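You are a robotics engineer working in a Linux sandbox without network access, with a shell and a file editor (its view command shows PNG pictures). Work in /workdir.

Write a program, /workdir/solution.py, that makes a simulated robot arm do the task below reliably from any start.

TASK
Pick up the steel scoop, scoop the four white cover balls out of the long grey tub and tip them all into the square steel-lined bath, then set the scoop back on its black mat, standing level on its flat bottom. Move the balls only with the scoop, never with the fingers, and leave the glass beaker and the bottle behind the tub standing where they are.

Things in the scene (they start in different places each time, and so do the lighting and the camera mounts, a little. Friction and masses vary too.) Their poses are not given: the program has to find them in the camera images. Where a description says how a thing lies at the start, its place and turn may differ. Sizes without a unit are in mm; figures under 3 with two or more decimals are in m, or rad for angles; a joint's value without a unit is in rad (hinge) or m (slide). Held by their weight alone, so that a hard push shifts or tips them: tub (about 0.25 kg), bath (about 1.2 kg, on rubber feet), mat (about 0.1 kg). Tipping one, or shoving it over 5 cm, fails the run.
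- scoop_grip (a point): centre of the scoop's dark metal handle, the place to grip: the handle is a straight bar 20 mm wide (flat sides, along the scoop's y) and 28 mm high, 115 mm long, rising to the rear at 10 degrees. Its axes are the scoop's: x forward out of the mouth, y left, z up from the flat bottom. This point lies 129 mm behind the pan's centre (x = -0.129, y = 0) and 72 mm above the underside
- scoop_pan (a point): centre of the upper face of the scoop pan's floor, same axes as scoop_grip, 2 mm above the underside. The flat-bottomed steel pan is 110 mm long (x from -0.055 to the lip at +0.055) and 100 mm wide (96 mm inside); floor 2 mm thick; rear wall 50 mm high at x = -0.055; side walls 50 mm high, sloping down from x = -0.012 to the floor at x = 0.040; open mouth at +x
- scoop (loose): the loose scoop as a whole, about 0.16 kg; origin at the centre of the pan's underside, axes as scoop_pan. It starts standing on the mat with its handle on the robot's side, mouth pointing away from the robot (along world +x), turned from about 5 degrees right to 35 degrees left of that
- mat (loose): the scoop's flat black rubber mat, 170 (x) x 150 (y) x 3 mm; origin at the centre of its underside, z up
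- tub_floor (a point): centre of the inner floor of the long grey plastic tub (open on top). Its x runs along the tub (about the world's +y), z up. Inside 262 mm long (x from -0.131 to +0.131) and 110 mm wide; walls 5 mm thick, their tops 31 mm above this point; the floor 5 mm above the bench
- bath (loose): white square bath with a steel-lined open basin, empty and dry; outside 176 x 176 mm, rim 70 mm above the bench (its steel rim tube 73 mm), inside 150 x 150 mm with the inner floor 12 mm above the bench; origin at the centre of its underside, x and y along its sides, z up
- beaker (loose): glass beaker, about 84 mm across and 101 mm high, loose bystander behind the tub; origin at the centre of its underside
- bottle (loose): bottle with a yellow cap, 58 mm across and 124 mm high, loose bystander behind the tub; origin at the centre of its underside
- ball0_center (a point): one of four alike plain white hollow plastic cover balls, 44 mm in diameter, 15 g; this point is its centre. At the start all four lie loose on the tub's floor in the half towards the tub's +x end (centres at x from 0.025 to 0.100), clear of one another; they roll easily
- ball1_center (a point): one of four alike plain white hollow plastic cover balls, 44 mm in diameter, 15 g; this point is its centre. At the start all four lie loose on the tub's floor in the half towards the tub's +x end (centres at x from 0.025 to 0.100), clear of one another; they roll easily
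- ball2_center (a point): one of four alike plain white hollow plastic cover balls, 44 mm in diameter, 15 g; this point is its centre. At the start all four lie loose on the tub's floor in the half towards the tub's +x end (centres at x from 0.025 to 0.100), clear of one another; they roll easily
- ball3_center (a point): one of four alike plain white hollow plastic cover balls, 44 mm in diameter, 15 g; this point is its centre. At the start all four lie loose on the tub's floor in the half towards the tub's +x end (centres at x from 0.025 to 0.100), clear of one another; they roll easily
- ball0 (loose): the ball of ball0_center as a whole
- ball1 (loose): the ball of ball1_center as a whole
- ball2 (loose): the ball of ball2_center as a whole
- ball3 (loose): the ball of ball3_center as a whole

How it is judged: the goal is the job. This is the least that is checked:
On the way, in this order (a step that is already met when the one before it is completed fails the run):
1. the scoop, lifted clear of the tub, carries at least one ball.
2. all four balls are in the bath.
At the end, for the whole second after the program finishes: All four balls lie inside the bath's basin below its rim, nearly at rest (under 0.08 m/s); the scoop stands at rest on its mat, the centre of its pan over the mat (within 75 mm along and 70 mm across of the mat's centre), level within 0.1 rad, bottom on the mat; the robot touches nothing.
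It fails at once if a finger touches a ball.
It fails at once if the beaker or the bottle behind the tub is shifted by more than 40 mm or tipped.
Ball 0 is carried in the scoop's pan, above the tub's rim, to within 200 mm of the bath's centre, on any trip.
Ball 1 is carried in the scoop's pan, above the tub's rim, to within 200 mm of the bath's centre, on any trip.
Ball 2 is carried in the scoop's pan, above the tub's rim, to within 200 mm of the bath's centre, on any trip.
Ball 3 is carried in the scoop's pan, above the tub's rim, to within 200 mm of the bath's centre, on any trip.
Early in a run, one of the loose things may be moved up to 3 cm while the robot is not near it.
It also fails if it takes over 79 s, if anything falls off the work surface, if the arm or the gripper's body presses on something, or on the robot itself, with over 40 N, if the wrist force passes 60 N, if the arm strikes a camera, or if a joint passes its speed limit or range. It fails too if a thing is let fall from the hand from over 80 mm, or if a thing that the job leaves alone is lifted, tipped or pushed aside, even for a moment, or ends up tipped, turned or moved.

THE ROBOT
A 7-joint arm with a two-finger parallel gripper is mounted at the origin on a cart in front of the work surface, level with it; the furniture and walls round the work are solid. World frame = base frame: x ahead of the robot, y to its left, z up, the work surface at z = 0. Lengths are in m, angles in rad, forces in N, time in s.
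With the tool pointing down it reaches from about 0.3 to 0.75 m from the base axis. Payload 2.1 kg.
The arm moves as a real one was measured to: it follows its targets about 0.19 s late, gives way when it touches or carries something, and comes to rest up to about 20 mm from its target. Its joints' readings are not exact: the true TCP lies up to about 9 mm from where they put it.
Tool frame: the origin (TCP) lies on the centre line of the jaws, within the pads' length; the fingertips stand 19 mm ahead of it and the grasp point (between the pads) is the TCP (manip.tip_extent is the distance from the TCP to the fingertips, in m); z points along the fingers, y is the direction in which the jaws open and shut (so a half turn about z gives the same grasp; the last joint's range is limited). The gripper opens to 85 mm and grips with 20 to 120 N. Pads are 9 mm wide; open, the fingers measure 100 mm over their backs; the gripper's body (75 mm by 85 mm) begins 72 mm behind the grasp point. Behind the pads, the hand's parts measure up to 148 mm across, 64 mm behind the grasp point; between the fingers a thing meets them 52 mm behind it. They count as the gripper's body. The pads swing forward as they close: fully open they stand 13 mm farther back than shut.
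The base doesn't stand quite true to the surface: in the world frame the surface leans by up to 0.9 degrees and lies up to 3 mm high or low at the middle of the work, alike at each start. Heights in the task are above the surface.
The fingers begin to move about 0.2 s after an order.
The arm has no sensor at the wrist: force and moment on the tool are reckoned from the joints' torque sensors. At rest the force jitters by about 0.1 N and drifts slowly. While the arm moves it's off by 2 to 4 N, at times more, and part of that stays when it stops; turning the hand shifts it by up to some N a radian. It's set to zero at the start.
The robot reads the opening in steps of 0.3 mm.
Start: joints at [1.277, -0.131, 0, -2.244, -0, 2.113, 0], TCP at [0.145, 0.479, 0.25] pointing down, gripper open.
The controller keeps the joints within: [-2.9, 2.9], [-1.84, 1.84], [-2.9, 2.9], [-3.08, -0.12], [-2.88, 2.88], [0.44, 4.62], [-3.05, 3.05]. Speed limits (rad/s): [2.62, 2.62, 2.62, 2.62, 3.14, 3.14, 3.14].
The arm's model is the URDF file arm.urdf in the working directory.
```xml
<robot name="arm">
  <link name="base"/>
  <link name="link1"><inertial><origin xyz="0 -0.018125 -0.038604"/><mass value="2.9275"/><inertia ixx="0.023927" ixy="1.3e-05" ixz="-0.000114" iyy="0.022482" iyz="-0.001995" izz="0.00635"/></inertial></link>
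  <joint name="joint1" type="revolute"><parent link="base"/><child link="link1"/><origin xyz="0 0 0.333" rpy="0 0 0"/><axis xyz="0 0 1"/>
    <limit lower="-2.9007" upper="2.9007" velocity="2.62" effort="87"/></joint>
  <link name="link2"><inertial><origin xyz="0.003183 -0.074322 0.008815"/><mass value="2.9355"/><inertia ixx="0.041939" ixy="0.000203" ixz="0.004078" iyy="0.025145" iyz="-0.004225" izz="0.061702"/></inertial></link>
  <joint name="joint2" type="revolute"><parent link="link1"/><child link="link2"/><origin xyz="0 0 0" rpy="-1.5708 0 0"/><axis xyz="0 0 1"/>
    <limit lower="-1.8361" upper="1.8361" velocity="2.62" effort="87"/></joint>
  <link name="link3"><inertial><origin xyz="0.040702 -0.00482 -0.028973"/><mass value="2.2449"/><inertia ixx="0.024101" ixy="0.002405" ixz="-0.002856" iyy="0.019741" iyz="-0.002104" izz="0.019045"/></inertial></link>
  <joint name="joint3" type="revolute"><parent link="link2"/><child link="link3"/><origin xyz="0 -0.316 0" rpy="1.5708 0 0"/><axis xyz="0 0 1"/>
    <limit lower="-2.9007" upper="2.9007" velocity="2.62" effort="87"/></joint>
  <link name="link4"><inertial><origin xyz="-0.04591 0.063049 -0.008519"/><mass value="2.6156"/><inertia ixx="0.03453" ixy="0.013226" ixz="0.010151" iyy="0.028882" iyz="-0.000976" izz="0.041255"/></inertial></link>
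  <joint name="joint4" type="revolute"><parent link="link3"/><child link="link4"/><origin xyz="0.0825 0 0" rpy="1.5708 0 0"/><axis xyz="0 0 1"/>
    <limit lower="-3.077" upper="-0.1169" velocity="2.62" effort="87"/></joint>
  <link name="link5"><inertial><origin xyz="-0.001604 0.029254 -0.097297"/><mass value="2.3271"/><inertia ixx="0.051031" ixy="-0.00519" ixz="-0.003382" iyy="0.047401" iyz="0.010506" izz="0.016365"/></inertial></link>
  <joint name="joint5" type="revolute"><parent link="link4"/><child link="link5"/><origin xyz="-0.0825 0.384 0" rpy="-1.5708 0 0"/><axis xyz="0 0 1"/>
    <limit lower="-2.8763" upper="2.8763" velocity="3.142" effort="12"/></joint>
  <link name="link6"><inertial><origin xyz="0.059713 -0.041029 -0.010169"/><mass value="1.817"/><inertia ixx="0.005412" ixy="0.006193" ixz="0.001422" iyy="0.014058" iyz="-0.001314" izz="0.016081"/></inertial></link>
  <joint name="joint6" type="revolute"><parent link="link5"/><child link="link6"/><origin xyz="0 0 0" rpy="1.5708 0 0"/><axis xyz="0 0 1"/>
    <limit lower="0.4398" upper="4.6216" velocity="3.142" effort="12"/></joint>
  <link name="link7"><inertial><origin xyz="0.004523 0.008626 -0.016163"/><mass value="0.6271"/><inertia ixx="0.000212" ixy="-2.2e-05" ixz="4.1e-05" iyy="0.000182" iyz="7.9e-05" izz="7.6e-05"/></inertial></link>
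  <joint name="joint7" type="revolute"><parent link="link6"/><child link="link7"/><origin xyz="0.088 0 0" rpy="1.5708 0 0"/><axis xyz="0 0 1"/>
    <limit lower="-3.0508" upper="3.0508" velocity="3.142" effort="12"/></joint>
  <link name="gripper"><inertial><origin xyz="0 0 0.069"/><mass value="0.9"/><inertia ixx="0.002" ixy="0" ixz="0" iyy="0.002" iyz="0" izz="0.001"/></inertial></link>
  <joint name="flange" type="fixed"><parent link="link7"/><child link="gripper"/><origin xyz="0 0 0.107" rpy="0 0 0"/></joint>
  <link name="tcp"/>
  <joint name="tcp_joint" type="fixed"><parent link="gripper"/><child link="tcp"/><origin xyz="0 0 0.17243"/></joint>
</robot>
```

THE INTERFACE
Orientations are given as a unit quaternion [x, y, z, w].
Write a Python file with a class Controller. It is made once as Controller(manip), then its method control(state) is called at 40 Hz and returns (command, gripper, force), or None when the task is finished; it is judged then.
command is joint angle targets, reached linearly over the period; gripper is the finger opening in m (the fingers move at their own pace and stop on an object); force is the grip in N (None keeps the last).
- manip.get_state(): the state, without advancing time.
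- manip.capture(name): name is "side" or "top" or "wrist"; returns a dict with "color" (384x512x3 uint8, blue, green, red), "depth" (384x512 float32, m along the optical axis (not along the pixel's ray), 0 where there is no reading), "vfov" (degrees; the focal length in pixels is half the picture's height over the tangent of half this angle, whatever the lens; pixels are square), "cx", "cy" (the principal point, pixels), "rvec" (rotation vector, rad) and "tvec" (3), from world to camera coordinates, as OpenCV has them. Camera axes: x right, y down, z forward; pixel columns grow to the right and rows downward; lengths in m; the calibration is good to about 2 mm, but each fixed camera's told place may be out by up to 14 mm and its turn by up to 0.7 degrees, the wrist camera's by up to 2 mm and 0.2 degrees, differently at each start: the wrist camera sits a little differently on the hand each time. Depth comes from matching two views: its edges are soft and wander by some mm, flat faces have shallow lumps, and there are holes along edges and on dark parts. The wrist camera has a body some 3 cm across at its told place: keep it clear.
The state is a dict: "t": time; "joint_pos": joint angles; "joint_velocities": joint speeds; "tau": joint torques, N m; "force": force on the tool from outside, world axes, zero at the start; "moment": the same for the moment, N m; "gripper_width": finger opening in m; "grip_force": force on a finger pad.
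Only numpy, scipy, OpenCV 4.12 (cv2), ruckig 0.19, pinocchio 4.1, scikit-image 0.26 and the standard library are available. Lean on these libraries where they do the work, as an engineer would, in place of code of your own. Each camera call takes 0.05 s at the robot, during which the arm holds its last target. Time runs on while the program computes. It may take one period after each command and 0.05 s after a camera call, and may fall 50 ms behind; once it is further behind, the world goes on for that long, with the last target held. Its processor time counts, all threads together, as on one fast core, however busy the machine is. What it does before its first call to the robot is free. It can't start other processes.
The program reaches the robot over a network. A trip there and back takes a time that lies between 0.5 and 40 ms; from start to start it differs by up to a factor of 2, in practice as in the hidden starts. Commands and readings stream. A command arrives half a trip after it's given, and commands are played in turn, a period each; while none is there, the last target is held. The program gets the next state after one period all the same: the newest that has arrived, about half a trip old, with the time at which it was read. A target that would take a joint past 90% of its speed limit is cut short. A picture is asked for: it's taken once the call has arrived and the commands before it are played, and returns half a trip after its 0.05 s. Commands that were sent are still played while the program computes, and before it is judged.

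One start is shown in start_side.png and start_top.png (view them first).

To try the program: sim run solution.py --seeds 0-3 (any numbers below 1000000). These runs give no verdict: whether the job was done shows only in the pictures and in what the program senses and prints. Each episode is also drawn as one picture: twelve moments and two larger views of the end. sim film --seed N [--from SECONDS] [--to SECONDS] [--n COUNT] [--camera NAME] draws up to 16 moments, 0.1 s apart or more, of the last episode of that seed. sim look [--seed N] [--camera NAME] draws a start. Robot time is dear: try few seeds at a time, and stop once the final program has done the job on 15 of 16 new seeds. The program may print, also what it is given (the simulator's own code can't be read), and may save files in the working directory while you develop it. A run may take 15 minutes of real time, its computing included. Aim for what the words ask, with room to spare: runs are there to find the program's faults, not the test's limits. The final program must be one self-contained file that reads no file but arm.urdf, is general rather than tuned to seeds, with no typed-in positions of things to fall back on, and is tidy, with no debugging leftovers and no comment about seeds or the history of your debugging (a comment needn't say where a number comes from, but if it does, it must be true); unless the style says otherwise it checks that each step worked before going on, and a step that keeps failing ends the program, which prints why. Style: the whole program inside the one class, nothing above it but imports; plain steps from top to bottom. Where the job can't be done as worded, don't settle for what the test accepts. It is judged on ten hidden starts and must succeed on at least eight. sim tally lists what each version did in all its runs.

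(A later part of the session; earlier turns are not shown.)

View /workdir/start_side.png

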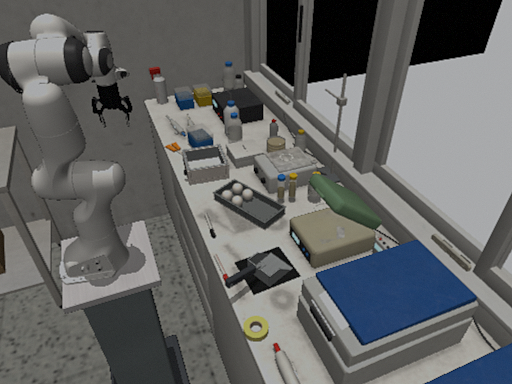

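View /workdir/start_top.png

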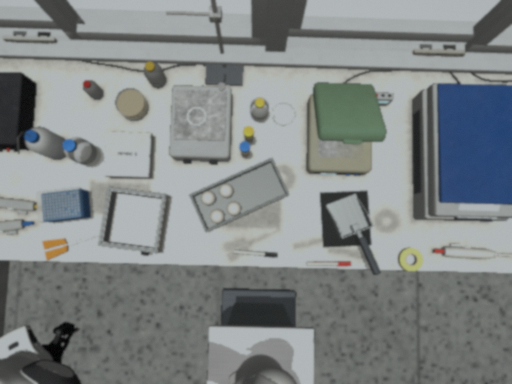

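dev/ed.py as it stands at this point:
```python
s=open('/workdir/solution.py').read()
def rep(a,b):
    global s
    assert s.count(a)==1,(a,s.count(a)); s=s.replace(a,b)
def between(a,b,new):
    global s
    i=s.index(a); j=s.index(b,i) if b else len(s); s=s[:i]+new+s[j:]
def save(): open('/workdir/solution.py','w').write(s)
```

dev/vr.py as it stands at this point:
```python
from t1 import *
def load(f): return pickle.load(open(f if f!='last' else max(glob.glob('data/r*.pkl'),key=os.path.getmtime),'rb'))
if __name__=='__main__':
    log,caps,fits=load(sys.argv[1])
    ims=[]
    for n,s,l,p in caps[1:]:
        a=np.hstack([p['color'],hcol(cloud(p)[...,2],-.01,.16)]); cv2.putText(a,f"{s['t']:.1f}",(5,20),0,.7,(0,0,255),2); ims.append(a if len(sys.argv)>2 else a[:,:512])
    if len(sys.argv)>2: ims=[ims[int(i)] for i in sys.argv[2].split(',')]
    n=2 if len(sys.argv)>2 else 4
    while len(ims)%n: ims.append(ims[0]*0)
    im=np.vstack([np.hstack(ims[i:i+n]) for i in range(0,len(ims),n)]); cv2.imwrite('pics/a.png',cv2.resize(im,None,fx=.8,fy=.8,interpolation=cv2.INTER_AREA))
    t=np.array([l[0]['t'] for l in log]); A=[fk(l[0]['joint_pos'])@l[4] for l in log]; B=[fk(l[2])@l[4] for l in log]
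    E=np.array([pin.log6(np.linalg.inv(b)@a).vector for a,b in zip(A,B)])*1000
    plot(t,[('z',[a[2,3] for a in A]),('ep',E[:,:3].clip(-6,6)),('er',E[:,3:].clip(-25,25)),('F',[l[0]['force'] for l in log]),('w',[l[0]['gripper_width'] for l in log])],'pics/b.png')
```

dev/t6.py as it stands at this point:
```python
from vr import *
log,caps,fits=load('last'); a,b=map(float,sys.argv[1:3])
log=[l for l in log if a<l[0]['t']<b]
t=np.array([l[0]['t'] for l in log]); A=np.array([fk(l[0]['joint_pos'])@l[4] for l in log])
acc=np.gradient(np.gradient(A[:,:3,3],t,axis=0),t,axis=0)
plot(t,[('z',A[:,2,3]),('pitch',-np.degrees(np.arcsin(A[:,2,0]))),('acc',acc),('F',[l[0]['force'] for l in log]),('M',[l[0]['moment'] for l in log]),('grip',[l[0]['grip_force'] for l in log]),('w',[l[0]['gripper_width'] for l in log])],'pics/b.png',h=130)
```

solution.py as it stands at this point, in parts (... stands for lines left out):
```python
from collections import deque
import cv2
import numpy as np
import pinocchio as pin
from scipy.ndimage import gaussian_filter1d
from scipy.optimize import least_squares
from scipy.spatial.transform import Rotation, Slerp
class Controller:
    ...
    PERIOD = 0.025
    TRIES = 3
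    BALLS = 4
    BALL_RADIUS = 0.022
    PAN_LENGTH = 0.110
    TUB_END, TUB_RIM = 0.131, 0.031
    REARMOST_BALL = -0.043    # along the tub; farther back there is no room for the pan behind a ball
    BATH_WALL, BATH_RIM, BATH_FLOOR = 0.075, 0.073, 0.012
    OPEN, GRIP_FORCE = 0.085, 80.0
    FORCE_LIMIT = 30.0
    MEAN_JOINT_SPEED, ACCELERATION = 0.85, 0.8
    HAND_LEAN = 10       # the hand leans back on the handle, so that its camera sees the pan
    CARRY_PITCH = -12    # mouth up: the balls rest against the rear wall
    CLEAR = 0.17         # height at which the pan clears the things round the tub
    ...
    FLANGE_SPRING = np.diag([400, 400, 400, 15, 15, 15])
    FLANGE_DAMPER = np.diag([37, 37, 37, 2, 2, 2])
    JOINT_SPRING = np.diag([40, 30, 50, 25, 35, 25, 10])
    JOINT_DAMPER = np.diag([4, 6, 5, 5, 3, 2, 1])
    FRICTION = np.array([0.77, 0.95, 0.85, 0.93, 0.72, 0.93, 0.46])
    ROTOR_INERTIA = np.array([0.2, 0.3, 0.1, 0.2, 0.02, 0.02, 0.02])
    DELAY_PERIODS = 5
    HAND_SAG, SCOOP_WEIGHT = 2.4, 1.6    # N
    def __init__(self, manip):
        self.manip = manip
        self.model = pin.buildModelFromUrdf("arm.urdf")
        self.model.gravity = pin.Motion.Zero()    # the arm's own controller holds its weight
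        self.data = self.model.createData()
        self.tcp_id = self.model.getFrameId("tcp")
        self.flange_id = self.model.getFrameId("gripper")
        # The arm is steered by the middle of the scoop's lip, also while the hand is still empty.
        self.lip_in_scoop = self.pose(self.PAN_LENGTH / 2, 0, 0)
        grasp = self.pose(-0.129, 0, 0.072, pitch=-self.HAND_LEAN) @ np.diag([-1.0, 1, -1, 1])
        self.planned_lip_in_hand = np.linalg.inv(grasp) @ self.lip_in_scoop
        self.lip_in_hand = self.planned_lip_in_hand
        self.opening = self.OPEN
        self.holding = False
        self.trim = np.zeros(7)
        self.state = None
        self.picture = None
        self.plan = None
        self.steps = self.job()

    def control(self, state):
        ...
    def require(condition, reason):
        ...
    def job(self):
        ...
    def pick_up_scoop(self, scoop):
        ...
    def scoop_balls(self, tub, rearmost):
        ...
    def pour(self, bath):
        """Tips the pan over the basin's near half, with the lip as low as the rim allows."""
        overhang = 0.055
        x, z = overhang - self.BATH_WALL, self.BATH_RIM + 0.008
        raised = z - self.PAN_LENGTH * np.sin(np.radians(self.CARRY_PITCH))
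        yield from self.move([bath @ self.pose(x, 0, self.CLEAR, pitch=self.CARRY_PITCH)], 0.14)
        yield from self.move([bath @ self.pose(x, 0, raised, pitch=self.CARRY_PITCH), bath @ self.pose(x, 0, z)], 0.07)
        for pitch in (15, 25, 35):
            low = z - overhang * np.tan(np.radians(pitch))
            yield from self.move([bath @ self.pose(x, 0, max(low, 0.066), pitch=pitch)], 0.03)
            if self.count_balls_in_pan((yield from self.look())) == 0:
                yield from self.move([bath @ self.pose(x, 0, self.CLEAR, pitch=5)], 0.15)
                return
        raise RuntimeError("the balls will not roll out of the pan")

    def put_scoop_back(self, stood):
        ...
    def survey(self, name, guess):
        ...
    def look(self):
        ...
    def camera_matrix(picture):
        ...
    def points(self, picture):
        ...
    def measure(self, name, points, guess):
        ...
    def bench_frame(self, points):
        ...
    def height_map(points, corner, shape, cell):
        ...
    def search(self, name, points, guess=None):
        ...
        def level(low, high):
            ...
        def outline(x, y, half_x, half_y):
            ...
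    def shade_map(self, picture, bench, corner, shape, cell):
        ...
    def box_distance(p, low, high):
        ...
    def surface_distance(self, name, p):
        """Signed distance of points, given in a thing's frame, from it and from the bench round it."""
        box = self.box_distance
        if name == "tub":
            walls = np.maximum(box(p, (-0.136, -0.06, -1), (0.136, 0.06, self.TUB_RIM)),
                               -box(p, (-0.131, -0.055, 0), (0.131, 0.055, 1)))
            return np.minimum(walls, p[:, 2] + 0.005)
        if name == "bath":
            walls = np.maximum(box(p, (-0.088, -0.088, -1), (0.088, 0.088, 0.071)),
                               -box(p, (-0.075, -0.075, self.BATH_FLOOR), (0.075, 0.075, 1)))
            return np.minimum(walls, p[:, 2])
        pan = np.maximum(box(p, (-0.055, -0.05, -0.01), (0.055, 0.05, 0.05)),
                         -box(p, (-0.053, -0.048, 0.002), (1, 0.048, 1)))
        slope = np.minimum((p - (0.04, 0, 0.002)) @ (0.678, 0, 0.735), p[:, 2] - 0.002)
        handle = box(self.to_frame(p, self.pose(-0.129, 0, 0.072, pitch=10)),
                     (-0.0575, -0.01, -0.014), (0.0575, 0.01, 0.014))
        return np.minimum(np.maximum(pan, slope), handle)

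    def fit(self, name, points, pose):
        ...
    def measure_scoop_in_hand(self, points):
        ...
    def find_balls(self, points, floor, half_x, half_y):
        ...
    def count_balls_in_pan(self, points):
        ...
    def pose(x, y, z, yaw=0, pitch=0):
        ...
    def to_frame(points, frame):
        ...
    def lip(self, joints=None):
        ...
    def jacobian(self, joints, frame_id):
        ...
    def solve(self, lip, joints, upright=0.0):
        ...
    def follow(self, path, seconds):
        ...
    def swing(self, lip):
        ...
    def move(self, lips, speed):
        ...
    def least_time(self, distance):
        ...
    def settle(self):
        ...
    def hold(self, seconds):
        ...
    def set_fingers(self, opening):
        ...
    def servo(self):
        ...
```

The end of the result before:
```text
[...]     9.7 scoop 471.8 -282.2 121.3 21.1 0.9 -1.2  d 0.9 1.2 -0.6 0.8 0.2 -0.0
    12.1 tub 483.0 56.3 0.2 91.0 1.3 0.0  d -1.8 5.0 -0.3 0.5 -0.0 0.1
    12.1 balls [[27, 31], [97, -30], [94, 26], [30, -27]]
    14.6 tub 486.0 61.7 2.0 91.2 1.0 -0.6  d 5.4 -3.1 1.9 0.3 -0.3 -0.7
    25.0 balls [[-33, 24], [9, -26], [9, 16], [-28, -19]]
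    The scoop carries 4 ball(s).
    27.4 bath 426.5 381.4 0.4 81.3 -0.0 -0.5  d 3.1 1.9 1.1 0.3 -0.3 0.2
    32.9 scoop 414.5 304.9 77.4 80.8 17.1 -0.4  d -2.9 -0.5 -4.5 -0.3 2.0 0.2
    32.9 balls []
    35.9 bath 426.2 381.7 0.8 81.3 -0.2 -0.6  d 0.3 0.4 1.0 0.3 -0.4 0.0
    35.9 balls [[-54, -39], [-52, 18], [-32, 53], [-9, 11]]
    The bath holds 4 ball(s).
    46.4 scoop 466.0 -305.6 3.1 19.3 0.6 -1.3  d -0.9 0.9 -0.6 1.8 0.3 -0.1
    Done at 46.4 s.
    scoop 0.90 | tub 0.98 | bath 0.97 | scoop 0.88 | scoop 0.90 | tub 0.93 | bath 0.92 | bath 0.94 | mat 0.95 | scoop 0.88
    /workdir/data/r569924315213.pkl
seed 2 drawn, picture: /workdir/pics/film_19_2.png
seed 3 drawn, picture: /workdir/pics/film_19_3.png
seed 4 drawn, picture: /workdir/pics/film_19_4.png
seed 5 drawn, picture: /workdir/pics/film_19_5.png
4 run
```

```bash
cd /workdir/dev; python - <<'E'
from ed import *
rep("box(p, (-0.055, -0.05, -0.01)","box(p, (-0.055, -0.05, -1)")
save()
E
cd ..; cat > dev/twist.py <<'E'
_J=Controller
class Controller(_J):
    def job(self):
        pts=self.points(self.manip.capture("top")); sc=self.search("scoop",pts)
        sc=yield from self.pick_up_scoop(sc)
        def ang(): return round(np.degrees(pin.log3((np.linalg.inv(self.planned_lip_in_hand)@self.lip_in_hand)[:3,:3])[1]),2)
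        yield from self.move([sc@self.pose(.055,0,.03,pitch=17)],.1); yield from self.look(); print('pitch17',ang())
        yield from self.move([sc@self.pose(.055,0,.02)],.1)
        for F in (80,55,40,30,20):
            self.GRIP_FORCE=F
            yield from self.hold(.7); yield from self.look(); print(F,self.state['grip_force'],self.state['gripper_width'],ang())
E
cat solution.py dev/wrap.py dev/twist.py > dev/dbg.py; sim run dev/dbg.py --seeds 2; cd dev; sed -i "s/load('last'); a,b=map(float,sys.argv\[1:3\])/load(sys.argv[3]); a,b=map(float,sys.argv[1:3])/" t6.py; python t6.py 30.9 34.3 data/r568682015025.pkl
```

View /workdir/pics/b.png

```text
seed 2: ran (18.9 s, 1.24 s of it while the program computed)
  peaks (forces smoothed over 0.04 s; joint_speed as a share of its limit): {'wrist_N': 3.82, 'joint_speed': 0.56}
  printed:
    3.4 scoop 486.8 -256.7 4.9 13.4 0.2 -1.3  d -0.9 1.4 -0.5 0.9 0.2 -0.0
    5.0 scoop 487.2 -255.0 4.7 13.5 0.2 -1.4  d -4.1 -1.4 -0.7 -1.5 0.3 -0.1
    pitch17 0.11
    80 79.01491725735468 0.017632000000000002 0.18
    55 79.01539054388081 0.017632000000000002 0.15
    40 79.01524659697884 0.017632000000000002 0.17
    30 79.01552518628705 0.017632000000000002 0.18
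    20 79.01576415263776 0.017632000000000002 0.17
    scoop 0.93 | scoop 0.93 | scoop 0.89
    /workdir/data/r646442597224.pkl
seed 2 drawn, picture: /workdir/pics/film_20_2.png
1 run
```

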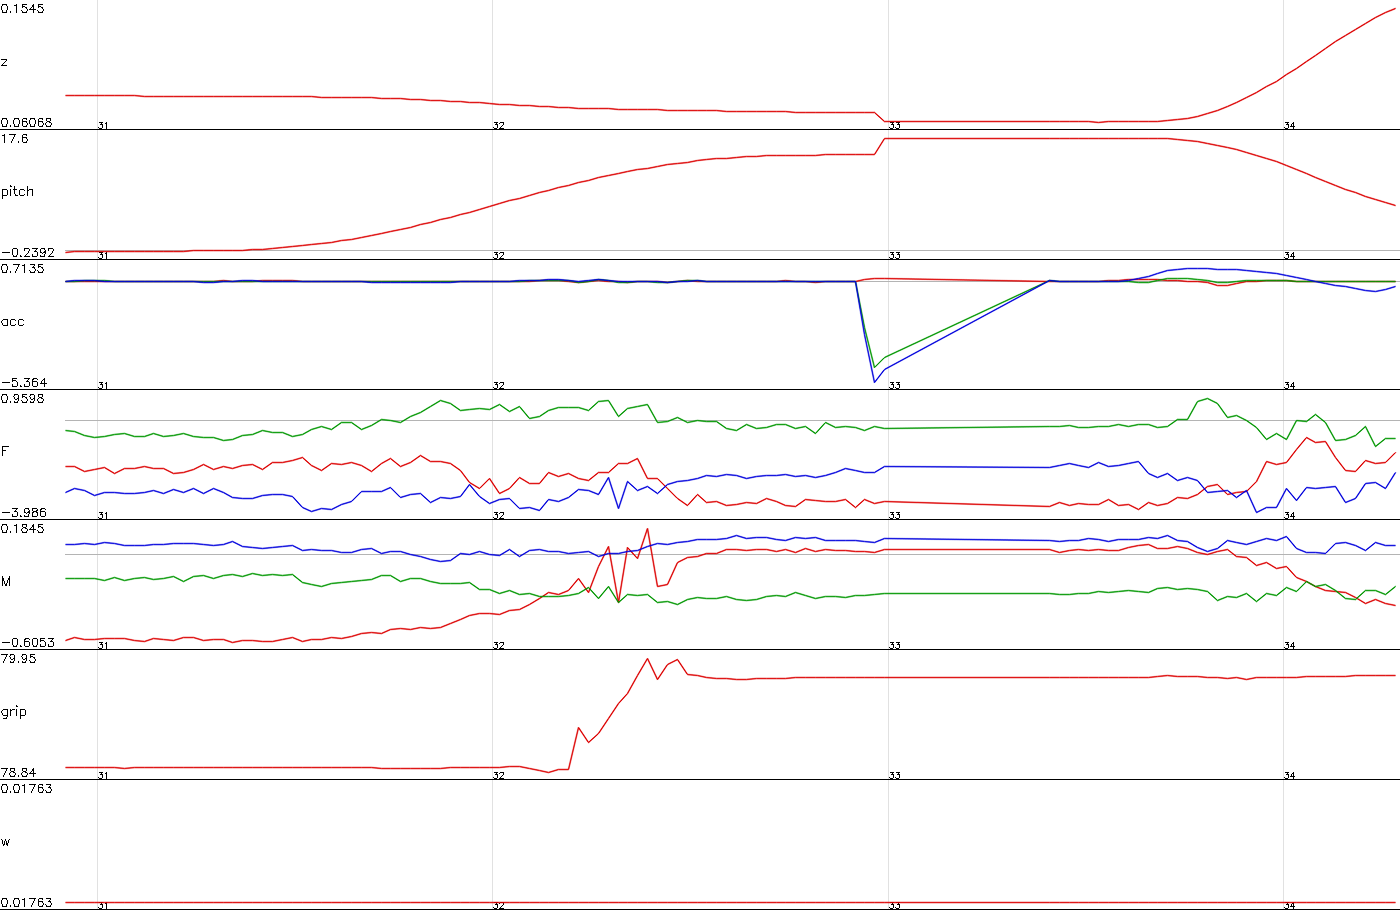

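```bash
cd /workdir; cat > dev/cut.py <<'E'
_J=Controller
class Controller(_J):
    def pour(self,b):
        yield from super().pour(b); raise RuntimeError('cut')
E
sed 's/self.BATH_RIM + 0.008/self.BATH_RIM + 0.024/' solution.py | cat - dev/wrap.py dev/cut.py > dev/dbg.py; sed 's/self.BATH_RIM + 0.008/self.BATH_RIM + 0.024/; s/grasp = self.pose(-0.129, 0, 0.072/grasp = self.pose(-0.104, 0, 0.0676/; s/0.085, 80.0/0.085, 120.0/' solution.py | cat - dev/wrap.py dev/cut.py > dev/dbg2.py; sim run dev/dbg.py --seeds 2;  sim run dev/dbg2.py --seeds 2
```

```text
seed 2: ran (35.48 s, 2.32 s of it while the program computed)
  peaks (forces smoothed over 0.04 s; joint_speed as a share of its limit): {'wrist_N': 4.42, 'joint_speed': 0.56}
  printed:
    3.9 scoop 487.5 -256.6 4.8 13.6 0.2 -1.3  d -0.2 1.3 -0.6 1.1 0.2 0.0
    5.5 scoop 487.3 -254.9 4.7 13.4 0.1 -1.4  d -4.6 -1.2 -0.7 -1.6 0.2 -0.0
    12.0 tub 547.9 75.4 1.4 92.1 1.2 -0.2  d 1.3 4.0 -0.8 1.6 -0.0 0.1
    12.0 balls [[27, 28], [94, -24], [37, -27], [94, 28]]
    14.5 tub 550.8 81.1 3.2 92.3 1.0 -0.8  d 5.6 -3.1 1.9 0.2 -0.2 -0.6
    24.9 balls [[-33, -26], [9, -19], [9, 26], [-33, 21]]
    The scoop carries 4 ball(s).
    27.3 bath 468.5 365.4 1.5 81.4 -0.1 -0.8  d 3.4 -0.0 0.7 0.4 -0.7 0.3
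    32.9 scoop 456.2 287.6 93.1 80.8 17.7 -1.0  d -3.8 -0.8 -6.2 -0.3 2.7 -0.2
    32.9 balls []
    Stopped at 34.1 s: cut
    scoop 0.93 | tub 0.97 | bath 0.94 | scoop 0.90 | scoop 0.91 | tub 0.92 | bath 0.99
    /workdir/data/r701764101393.pkl
seed 2 drawn, picture: /workdir/pics/film_21_2.png
1 run
seed 2: ran (35.68 s, 2.54 s of it while the program computed)
  peaks (forces smoothed over 0.04 s; joint_speed as a share of its limit): {'wrist_N': 7.03, 'joint_speed': 0.54}
  printed:
    3.9 scoop 488.6 -256.1 4.9 13.4 0.1 -1.4  d 1.0 1.6 -0.6 0.9 0.2 -0.1
    5.6 scoop 487.9 -254.4 4.8 13.3 0.1 -1.4  d -0.3 1.7 -0.6 -1.7 0.2 -0.0
    9.9 scoop 488.7 -250.0 123.4 13.8 0.3 -1.4  d 1.0 1.1 -0.6 0.4 0.1 -0.0
    12.3 tub 548.1 75.9 2.2 92.0 1.2 -0.2  d -2.2 3.9 -0.9 1.5 -0.1 0.1
    12.3 balls [[94, 28], [27, 28], [37, -24], [94, -24]]
    14.8 tub 550.6 82.0 3.6 92.3 1.0 -0.8  d 5.9 -2.7 1.5 0.3 -0.3 -0.6
    25.2 scoop 546.0 150.1 160.2 92.5 -11.2 -0.8  d 1.9 0.1 -0.3 0.0 -0.1 -0.0
    25.2 balls [[-36, -26], [7, -19], [7, 24], [-31, 19]]
    The scoop carries 4 ball(s).
    27.6 bath 468.3 365.8 1.8 81.4 -0.1 -0.8  d 3.8 0.3 0.5 0.4 -0.6 0.2
    33.0 scoop 455.7 288.2 95.9 81.1 17.1 -0.9  d -4.4 -0.6 -3.8 -0.1 2.1 -0.0
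    33.0 balls []
    Stopped at 34.3 s: cut
    scoop 0.93 | tub 0.97 | bath 0.94 | scoop 0.90 | scoop 0.83 | tub 0.92 | bath 0.99
    /workdir/data/r745888944713.pkl
seed 2 drawn, picture: /workdir/pics/film_22_2.png
1 run
```

```bash
cd /workdir/dev; cat > t7.py <<'E'
from vr import *
ims=[]
for f in sys.argv[1:]:
  log,caps,fits=load(f); o=[]
  a,b=c.points(caps[0][3]),c.points(caps[-1][3])
  for n in('tub','bath'):
    try:
        c.require=lambda *a:None
        A=c.search(n,a); B=c.search(n,b,A); A=c.fit(n,a,A);B=c.fit(n,b,B); d=np.linalg.inv(A)@B; o.append(f"{n} {(d[:2,3]*1000).round(0)} {np.degrees(np.arctan2(d[1,0],d[0,0])):.1f}")
    except Exception as e: o.append(str(e))
  # sweep stats
  tt,_,T=[x for x in fits if x[1]=='tub'][1]
  L=np.array([(np.linalg.inv(T)@fk(l[0]['joint_pos'])@l[4])[:3,3] for l in log if tt<l[0]['t']<tt+9]); k=(L[:,2]<.006)
  print(f[-16:],o,'lip y',(L[k,1].min()*1000).round(1),(L[k,1].max()*1000).round(1),'z',(L[k&(L[:,0]>.03),2].min()*1000).round(1),'xmax',(L[k,0].max()*1000).round(1),'T',round(log[-1][0]['t'],1))
  A,B=[x[3]['color'][70:290,70:440] for x in(caps[0],caps[-1])]; ims.append(np.hstack([A,B]))
while len(ims)%2: ims.append(ims[0]*0)
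cv2.imwrite('pics/a.png',np.vstack([np.hstack(ims[i:i+2]) for i in range(0,len(ims),2)]))
E
python t7.py data/r568682015025.pkl data/r566104725242.pkl data/r567810042951.pkl data/r569924315213.pkl; cd ..; sim film --seed 3 --from 17.2 --to 23.2 --n 16 --camera wrist
```

View /workdir/pics/a.png

View /workdir/pics/film_19_3.png

```text
  score 0.97   score 0.98   score 0.94   score 0.94 568682015025.pkl ['tub [ 2. -0.] -0.7', 'bath [ 13. -14.] -0.2'] lip y -0.8 2.0 z -0.3 xmax 127.8 T 46.4
  score 0.98   score 0.98   score 0.97   score 0.95 566104725242.pkl ['tub [ 0. -1.] 0.3', 'bath [ -7. -22.] -0.9'] lip y -1.9 2.3 z -1.2 xmax 128.6 T 45.2
  score 0.98   score 0.97   score 0.94   score 0.94 567810042951.pkl ['tub [-0. -0.] 0.1', 'bath [ -7. -16.] -0.3'] lip y -2.2 2.5 z -1.4 xmax 128.6 T 47.2
  score 0.98   score 0.97   score 0.97   score 0.91 569924315213.pkl ['tub [-0.  0.] -0.1', 'bath [ 8. 26.] 1.1'] lip y -0.9 2.1 z -0.4 xmax 128.0 T 46.3
picture: /workdir/pics/part_2_3.png
```

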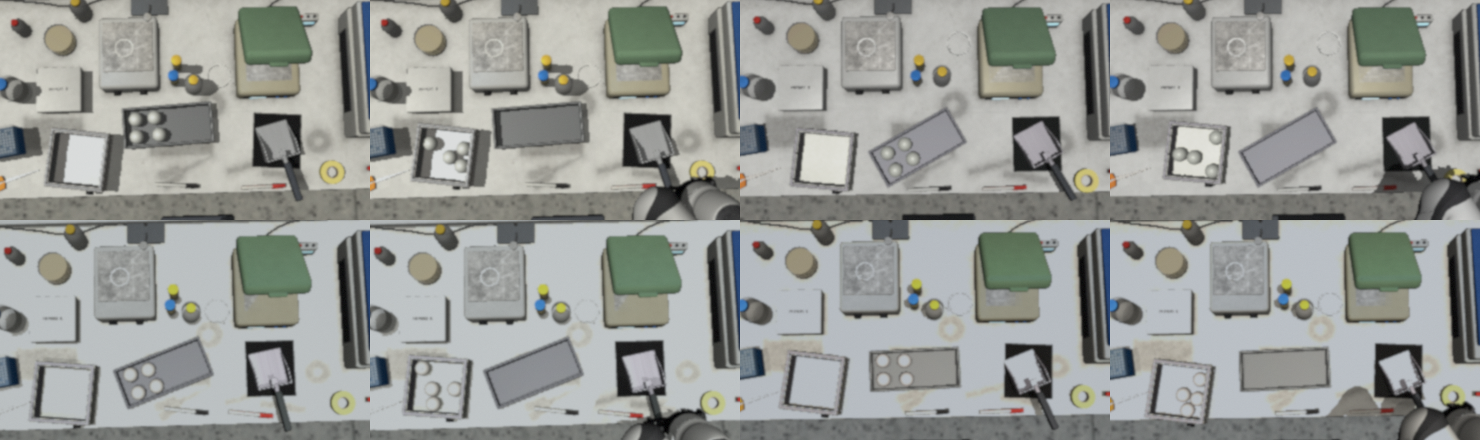

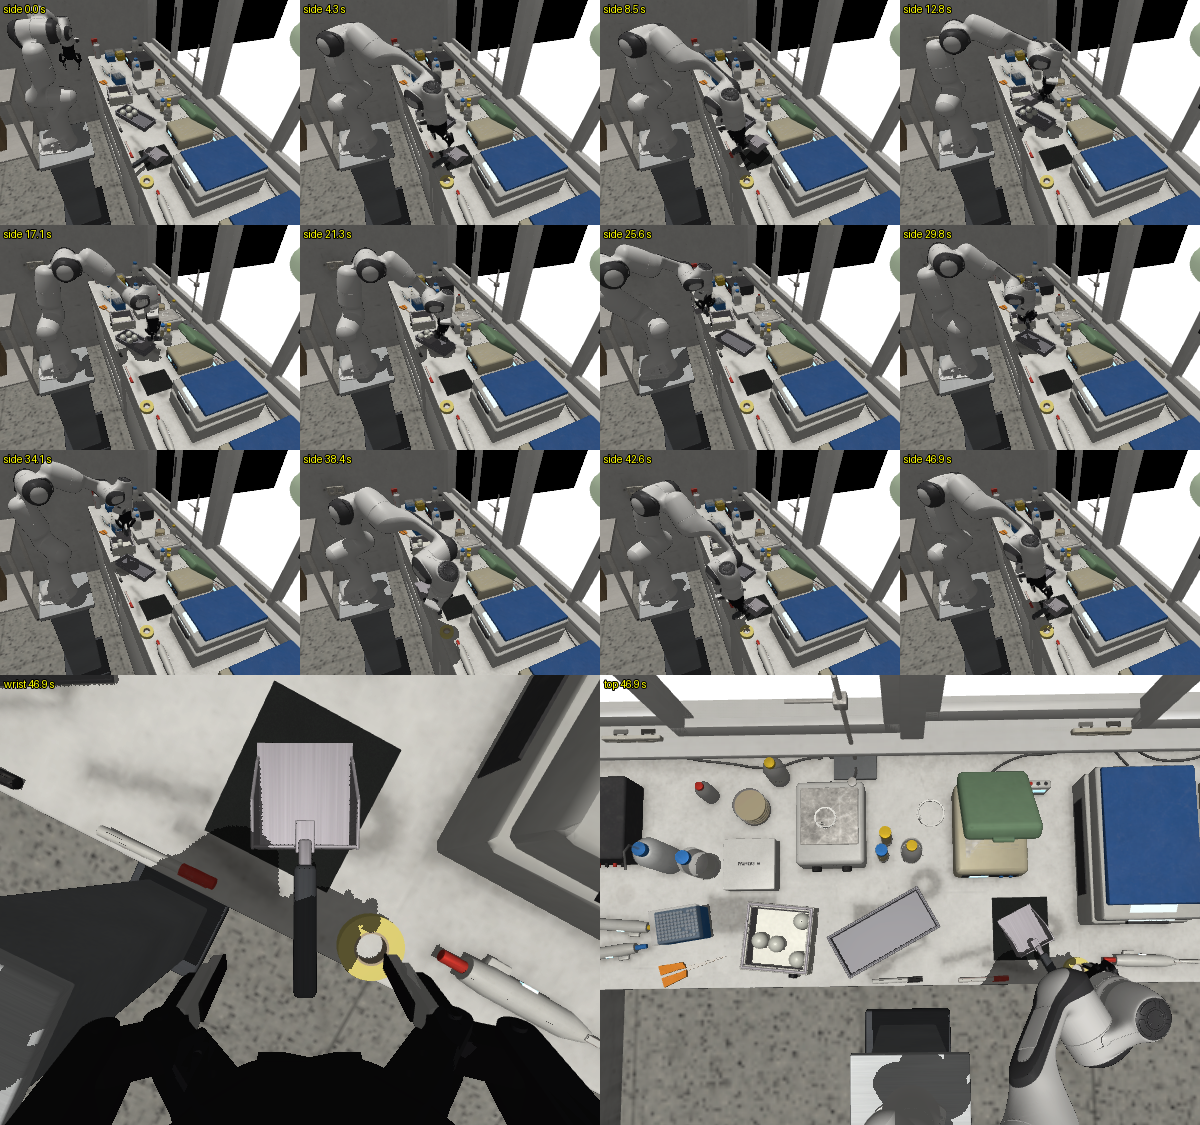

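```bash
cd /workdir; sim film --seed 5 --from 0 --to 15 --n 16 --camera top
```

View /workdir/pics/part_3_5.png

View /workdir/pics/part_2_3.png

```text
picture: /workdir/pics/part_3_5.png
```

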